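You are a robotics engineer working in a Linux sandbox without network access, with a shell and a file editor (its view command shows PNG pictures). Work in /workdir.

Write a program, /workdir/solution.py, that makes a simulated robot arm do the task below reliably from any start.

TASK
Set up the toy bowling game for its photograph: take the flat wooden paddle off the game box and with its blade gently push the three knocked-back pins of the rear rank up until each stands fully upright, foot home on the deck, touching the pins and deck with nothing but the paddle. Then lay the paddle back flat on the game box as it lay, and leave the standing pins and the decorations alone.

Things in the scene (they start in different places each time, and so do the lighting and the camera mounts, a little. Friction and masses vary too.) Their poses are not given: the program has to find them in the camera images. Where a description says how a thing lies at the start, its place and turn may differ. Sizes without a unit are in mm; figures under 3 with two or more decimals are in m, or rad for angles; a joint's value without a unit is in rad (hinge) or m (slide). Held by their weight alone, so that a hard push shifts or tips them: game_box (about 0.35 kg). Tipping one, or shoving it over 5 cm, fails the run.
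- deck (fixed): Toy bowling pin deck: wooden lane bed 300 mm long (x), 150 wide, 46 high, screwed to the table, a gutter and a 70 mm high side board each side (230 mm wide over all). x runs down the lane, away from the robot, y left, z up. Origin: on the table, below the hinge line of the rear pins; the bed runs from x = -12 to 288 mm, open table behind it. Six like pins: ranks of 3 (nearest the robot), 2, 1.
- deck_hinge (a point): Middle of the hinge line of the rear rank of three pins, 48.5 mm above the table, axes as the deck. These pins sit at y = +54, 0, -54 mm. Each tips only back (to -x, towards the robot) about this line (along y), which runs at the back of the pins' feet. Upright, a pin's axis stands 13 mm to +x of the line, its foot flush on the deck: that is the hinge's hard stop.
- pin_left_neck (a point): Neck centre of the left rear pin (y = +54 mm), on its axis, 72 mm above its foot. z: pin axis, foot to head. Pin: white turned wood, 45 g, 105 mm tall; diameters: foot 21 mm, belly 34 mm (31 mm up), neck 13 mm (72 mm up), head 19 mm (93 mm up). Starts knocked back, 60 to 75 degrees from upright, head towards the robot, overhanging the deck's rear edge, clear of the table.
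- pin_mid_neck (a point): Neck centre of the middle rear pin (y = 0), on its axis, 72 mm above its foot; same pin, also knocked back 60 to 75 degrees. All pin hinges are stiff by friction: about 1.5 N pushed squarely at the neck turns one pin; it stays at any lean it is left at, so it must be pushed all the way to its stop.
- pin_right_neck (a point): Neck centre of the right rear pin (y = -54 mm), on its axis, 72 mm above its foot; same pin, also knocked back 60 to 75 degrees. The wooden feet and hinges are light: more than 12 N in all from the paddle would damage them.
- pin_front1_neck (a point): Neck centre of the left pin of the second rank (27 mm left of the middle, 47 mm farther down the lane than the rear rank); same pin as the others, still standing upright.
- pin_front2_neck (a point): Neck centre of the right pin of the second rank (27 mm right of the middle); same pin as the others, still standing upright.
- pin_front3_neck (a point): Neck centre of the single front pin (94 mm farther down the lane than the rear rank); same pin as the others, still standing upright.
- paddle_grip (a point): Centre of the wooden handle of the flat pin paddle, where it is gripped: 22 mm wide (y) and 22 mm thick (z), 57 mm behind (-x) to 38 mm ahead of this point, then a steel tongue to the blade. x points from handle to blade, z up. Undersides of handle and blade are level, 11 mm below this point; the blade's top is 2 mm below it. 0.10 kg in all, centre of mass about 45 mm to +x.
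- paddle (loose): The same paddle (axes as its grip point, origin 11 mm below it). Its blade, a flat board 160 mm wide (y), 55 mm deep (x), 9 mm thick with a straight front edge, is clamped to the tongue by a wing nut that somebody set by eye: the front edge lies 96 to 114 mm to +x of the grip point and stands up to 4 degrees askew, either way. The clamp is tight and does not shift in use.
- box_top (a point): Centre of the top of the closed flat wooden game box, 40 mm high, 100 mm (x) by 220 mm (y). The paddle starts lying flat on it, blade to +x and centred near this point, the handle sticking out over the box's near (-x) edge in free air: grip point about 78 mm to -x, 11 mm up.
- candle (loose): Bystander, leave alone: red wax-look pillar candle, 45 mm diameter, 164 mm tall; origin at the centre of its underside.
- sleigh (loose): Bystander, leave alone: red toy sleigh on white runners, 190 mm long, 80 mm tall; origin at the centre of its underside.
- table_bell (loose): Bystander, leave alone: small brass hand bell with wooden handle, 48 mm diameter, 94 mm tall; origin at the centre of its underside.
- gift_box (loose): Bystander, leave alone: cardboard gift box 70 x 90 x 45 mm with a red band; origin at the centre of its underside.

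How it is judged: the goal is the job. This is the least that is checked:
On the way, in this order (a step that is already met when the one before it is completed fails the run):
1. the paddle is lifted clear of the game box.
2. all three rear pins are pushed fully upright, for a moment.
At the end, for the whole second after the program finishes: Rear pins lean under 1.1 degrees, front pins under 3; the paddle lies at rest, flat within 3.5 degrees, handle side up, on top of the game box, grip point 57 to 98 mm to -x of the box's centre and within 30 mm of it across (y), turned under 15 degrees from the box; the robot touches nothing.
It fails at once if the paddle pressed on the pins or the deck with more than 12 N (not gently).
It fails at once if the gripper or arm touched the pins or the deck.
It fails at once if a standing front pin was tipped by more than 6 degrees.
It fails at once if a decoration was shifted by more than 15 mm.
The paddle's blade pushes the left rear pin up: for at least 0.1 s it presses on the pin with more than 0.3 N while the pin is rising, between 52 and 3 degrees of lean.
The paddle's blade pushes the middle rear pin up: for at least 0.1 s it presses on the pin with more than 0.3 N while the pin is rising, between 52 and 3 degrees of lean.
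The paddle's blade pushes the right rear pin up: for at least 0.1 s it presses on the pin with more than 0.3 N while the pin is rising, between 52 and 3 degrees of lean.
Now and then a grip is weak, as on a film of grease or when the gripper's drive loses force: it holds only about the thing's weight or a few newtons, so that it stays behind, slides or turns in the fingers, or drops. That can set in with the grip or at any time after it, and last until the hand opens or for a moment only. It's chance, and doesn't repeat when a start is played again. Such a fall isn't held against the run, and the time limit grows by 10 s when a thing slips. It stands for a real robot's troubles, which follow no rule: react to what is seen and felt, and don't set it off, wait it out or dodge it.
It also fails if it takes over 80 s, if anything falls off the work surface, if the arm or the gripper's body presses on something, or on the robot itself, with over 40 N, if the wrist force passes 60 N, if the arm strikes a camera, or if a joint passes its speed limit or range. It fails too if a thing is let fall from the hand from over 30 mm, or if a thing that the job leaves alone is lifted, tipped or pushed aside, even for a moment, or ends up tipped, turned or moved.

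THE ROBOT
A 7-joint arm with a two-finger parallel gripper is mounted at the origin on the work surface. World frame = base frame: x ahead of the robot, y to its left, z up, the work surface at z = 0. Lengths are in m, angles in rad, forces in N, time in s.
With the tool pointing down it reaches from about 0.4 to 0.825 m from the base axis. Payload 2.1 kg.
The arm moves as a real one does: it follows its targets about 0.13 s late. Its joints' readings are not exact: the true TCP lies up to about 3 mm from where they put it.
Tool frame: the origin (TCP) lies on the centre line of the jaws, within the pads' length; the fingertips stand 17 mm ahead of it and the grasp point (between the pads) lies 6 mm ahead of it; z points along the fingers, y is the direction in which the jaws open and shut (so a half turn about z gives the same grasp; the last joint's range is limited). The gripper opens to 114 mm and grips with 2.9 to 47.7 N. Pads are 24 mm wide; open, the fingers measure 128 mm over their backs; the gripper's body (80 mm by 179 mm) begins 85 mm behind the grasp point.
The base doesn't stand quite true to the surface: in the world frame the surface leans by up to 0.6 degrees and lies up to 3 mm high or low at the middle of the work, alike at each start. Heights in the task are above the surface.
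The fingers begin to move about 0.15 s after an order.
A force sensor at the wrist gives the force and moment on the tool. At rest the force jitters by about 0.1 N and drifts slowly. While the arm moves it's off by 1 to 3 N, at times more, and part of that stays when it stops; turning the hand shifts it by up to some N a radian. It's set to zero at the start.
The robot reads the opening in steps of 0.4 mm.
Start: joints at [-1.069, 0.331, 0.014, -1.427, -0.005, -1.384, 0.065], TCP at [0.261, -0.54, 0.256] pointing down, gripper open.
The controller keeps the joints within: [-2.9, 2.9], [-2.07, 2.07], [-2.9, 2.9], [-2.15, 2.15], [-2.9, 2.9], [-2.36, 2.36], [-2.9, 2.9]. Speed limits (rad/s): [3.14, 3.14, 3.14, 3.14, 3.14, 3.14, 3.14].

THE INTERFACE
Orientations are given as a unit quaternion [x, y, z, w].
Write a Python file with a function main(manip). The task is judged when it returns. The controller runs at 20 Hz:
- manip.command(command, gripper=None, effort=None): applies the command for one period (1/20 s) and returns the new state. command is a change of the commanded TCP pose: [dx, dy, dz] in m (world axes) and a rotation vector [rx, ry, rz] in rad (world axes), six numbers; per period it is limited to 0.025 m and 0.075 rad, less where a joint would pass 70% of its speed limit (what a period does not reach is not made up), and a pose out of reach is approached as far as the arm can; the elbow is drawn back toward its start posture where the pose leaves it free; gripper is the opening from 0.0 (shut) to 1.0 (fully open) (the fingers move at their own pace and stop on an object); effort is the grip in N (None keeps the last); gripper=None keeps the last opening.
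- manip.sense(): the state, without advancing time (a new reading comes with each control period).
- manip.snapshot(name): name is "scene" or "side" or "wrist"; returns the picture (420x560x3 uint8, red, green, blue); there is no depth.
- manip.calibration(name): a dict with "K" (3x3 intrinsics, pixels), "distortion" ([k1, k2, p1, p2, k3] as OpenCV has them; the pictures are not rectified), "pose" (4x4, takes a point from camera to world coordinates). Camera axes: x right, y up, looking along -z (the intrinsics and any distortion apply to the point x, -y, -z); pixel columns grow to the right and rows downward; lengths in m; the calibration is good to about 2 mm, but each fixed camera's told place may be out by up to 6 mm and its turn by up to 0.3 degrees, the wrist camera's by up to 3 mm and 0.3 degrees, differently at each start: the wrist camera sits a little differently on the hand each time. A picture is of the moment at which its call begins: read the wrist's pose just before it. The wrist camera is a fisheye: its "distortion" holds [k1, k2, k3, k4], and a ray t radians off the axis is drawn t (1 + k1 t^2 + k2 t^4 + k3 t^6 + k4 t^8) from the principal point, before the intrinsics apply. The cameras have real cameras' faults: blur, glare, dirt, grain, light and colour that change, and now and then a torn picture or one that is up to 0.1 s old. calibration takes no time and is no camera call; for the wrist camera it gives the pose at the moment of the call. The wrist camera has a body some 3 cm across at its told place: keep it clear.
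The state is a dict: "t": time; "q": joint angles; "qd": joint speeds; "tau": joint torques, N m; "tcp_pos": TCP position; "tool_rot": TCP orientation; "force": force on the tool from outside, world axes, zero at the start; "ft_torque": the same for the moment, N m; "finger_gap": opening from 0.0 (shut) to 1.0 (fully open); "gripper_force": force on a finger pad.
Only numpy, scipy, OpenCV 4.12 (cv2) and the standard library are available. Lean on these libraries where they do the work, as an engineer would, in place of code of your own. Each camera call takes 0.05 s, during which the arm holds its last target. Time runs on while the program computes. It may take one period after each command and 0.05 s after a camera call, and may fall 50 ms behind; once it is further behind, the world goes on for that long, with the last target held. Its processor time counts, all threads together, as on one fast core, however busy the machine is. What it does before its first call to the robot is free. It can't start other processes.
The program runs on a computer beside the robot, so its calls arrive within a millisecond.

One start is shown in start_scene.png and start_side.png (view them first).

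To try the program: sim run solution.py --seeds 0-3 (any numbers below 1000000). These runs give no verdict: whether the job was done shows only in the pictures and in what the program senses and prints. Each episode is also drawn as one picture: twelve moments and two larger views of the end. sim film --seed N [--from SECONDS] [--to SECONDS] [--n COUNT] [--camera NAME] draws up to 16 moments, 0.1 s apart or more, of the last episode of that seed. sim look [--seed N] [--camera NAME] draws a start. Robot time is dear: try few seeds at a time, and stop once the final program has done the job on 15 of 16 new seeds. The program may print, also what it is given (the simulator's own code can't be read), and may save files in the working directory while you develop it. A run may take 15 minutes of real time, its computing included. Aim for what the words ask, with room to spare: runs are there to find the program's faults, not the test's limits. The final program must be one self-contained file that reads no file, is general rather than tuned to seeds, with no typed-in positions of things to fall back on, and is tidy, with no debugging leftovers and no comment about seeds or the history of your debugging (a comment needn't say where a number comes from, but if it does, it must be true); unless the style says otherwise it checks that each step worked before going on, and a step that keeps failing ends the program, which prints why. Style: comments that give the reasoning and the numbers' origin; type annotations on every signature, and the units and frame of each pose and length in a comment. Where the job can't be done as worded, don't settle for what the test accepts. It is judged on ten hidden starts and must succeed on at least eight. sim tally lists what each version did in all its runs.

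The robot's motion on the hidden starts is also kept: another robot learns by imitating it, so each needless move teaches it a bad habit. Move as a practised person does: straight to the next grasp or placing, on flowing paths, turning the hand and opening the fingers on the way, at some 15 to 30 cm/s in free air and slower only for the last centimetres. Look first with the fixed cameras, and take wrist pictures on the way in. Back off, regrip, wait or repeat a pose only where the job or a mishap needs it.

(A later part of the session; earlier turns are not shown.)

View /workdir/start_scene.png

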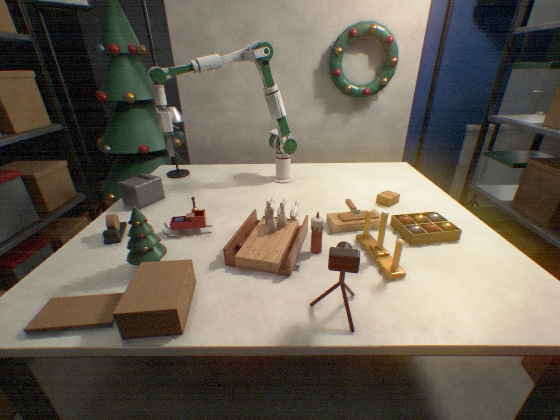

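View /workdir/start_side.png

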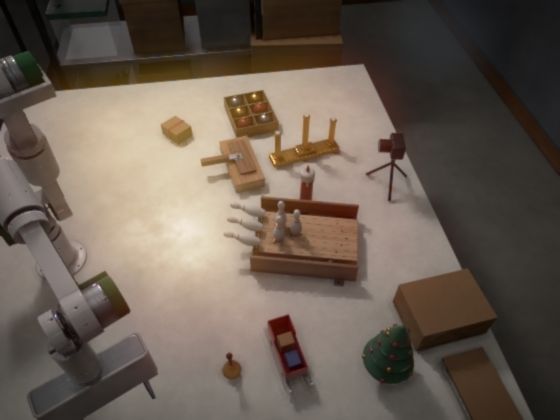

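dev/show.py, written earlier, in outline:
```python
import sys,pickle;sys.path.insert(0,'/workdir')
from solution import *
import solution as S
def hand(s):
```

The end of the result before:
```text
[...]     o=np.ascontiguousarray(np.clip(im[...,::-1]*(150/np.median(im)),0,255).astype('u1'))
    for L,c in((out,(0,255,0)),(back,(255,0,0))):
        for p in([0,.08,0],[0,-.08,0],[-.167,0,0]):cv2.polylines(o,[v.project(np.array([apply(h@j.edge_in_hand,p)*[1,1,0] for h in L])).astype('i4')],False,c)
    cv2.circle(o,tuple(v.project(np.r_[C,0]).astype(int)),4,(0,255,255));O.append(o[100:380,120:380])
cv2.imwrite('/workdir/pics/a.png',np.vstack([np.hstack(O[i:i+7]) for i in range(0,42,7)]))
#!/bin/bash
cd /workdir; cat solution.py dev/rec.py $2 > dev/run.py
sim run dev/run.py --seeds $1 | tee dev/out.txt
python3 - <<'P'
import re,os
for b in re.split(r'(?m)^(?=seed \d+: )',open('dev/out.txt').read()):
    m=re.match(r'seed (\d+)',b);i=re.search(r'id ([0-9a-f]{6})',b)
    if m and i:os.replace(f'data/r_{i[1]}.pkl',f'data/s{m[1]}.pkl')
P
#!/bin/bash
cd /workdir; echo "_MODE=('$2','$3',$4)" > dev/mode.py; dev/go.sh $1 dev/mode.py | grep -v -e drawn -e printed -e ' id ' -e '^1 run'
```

```bash
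cd /workdir && cat dev/head.py dev/tail.py > solution.py && cat > dev/t12.py <<'E'
from show import *
import os
if not os.path.exists('/workdir/data/lay.pkl'):
    cal=pickle.load(open('/workdir/data/g0.pkl','rb'))['side_cal'];R={}
    for k in range(1,46):
        im=cv2.imread(f'/workdir/pics/look_{k}.png')[...,::-1];v=View(im,cal)
        R[k]=find_on_table(v,deck_shape,[67*DEG]*3,[.05]*3).values,find_on_table(v.silhouettes(),box_with_handle_shape,[],[]).values
    pickle.dump(R,open('/workdir/data/lay.pkl','wb'))
R=pickle.load(open('/workdir/data/lay.pkl','rb'))
for k,(D,B) in R.items():
    b=to_values(np.linalg.inv(level(to_pose(D)))@to_pose(B))
    print(k,np.round(D[:2],3),round(D[3]/DEG),'box in deck',np.round(b[:2]*1e3),round(b[3]/DEG))
E
cd dev && python3 t12.py; python3 t11.py
```

```text
1 [0.6 0. ] -2 box in deck [ 45. 258.] 8
2 [ 0.7 -0.1] -13 box in deck [-103.  335.] 4
3 [ 0.6 -0.1] -6 box in deck [  6. 335.] 2
4 [ 0.7 -0. ] -26 box in deck [-207.  159.] 27
5 [ 0.7 -0. ] -7 box in deck [-129.  189.] 0
6 [0.6 0. ] -17 box in deck [-64. 261.] 36
7 [ 0.7 -0. ] -25 box in deck [-204.  231.] 45
8 [ 0.6 -0.1] -11 box in deck [-82. 330.] 16
9 [ 0.6 -0.1] -10 box in deck [-216.  400.] 33
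10 [ 0.7 -0.1] -11 box in deck [-279.  345.] 30
11 [ 0.6 -0.1] -34 box in deck [-421.  289.] 31
12 [ 0.6 -0. ] 21 box in deck [109. 294.] -24
13 [ 0.6 -0.1] 0 box in deck [-170.  408.] -10
14 [ 0.7 -0.1] -8 box in deck [-196.  376.] 23
15 [ 0.6 -0. ] -11 box in deck [-138.  264.] 14
16 [ 0.6 -0. ] 15 box in deck [-20. 400.] 5
17 [ 0.7 -0.1] -6 box in deck [-154.  388.] 18
18 [ 0.5 -0.2] -7 box in deck [-69. 364.] 20
19 [ 0.6 -0.2] -9 box in deck [-47. 340.] 16
20 [ 0.6 -0.1] -13 box in deck [-202.  277.] 36
21 [ 0.6 -0.1] 13 box in deck [165. 321.] -15
22 [ 0.6 -0.1] 8 box in deck [-36. 475.] 10
23 [ 0.6 -0.1] -19 box in deck [-41. 306.] 16
24 [ 0.6 -0. ] -11 box in deck [ -5. 286.] 5
25 [ 0.5 -0.1] 3 box in deck [-75. 301.] 18
26 [ 0.6 -0.2] 18 box in deck [157. 332.] -19
27 [ 0.7 -0.1] 14 box in deck [-79. 279.] -21
28 [ 0.6 -0.1] -42 box in deck [-245.  187.] 65
29 [ 0.6 -0.1] -9 box in deck [ 44. 350.] 15
30 [ 0.6 -0.1] -10 box in deck [-69. 252.] 4
31 [ 0.6 -0.2] 10 box in deck [126. 287.] -13
32 [ 0.6 -0.1] -32 box in deck [-159.  330.] 44
33 [ 0.6 -0.1] -31 box in deck [-168.  383.] 39
34 [ 0.5 -0. ] 8 box in deck [ 34. 305.] 12
35 [ 0.6 -0.1] -12 box in deck [-79. 339.] 28
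36 [ 0.6 -0.2] -34 box in deck [-233.  319.] 54
37 [ 0.6 -0.1] -12 box in deck [-143.  203.] 12
38 [ 0.6 -0.2] -18 box in deck [-152.  323.] 28
39 [ 0.6 -0.1] -2 box in deck [-131.  241.] 0
40 [ 0.6 -0.1] -20 box in deck [-134.  292.] 17
41 [ 0.7 -0.1] 24 box in deck [ 91. 275.] -12
42 [ 0.6 -0.1] -26 box in deck [-237.  304.] 45
43 [ 0.6 -0.2] -4 box in deck [-119.  444.] 6
44 [ 0.6 -0.1] 18 box in deck [132. 411.] -19
45 [ 0.6 -0.1] 17 box in deck [ 53. 271.] -1
1 [0.9 0.2] candle gap out 126 back 121 clear False False n 60 51 tip 19 minx -212
2 [0.7 0.1] candle gap out 49 back 43 clear True True n 43 46 tip 0 minx -130
3 [0.8 0.1] candle gap out 76 back 70 clear True True n 49 47 tip 10 minx -148
4 [0.7 0.2] candle gap out 101 back 65 clear True True n 33 38 tip 0 minx -178
5 [0.8 0.1] candle gap out 180 back 130 clear True True n 35 33 tip 1 minx -159
6 [0.8 0.1] candle gap out 82 back 79 clear True True n 48 43 tip 6 minx -176
7 [0.8 0.1] candle gap out 149 back 98 clear True True n 40 46 tip 0 minx -181
8 [0.8 0.1] candle gap out 131 back 125 clear True True n 45 46 tip 11 minx -139
9 [0.8 0.1] candle gap out 192 back 136 clear True True n 51 58 tip 7 minx -189
10 [0.8 0.1] candle gap out 197 back 146 clear True True n 48 55 tip 4 minx -251
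11 [0.7 0.1] candle gap out 148 back 112 clear True True n 52 60 tip 8 minx -394
12 [0.9 0.3] candle gap out 281 back 275 clear True True n 59 56 tip 18 minx -184
13 [0.7 0.2] candle gap out 219 back 149 clear True True n 48 53 tip 5 minx -138
14 [0.7 0.1] candle gap out 157 back 106 clear True True n 48 54 tip 0 minx -166
15 [0.7 0.1] candle gap out 201 back 159 clear True True n 39 41 tip 16 minx -140
16 [0.8 0.2] candle gap out 218 back 199 clear True True n 52 52 tip 14 minx -139
17 [0.8 0.1] candle gap out 166 back 132 clear True True n 48 53 tip 0 minx -132
18 [0.8 0.1] candle gap out 165 back 159 clear True True n 48 50 tip 18 minx -139
19 [0.7 0.1] candle gap out 91 back 85 clear True True n 48 47 tip 11 minx -148
20 [0.7 0.1] candle gap out 155 back 122 clear True True n 42 47 tip 6 minx -176
21 [0.7 0.2] candle gap out 54 back 47 clear True False n 65 60 tip 27 minx -183
22 [0.7 0.1] candle gap out 174 back 129 clear True True n 56 59 tip 9 minx -130
23 [0.8 0.1] candle gap out 79 back 73 clear True True n 47 44 tip 7 minx -157
24 [0.8 0.1] candle gap out 93 back 88 clear True True n 50 43 tip 10 minx -175
25 [0.8 0.1] candle gap out 228 back 223 clear True True n 44 44 tip 22 minx -148
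26 [0.8 0.1] candle gap out 58 back 53 clear True False n 63 60 tip 14 minx -174
27 [0.8 0.1] candle gap out 180 back 137 clear True True n 39 40 tip 1 minx -130
28 [0.7 0.2] candle gap out 95 back 89 clear True True n 43 49 tip 0 minx -232
29 [0.8 0.1] candle gap out 72 back 68 clear True True n 54 53 tip 19 minx -157
30 [0.8 0.1] candle gap out 163 back 157 clear True True n 43 38 tip 16 minx -167
31 [0.8 0.1] candle gap out 52 back 46 clear True False n 66 56 tip 12 minx -211
32 [0.8 0.1] candle gap out 85 back 80 clear True True n 48 52 tip 4 minx -151
33 [0.8 0.1] candle gap out 119 back 114 clear True True n 50 56 tip 5 minx -143
34 [0.7 0.2] candle gap out 97 back 92 clear True True n 54 50 tip 30 minx -175
35 [0.7 0.1] candle gap out 97 back 92 clear True True n 48 48 tip 14 minx -149
36 [0.8 0.1] candle gap out 126 back 121 clear True True n 48 55 tip 5 minx -214
37 [0.7 0.1] candle gap out 190 back 157 clear True True n 36 36 tip 15 minx -159
38 [0.7 0.1] candle gap out 128 back 122 clear True True n 44 48 tip 14 minx -141
39 [0.8 0.1] candle gap out 225 back 176 clear True True n 36 38 tip 8 minx -131
40 [0.7 0.1] candle gap out 132 back 126 clear True True n 41 44 tip 12 minx -140
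41 [0.8 0.2] candle gap out 101 back 95 clear True False n 63 54 tip 9 minx -211
42 [0.7 0.1] candle gap out 143 back 110 clear True True n 46 53 tip 7 minx -215
43 [0.8 0.1] candle gap out 236 back 220 clear True True n 52 56 tip 9 minx -131
44 [0.8 0.2] candle gap out 112 back 106 clear True True n 59 61 tip 9 minx -138
45 [0.7 0.2] candle gap out 48 back 42 clear True True n 60 50 tip 19 minx -211
```

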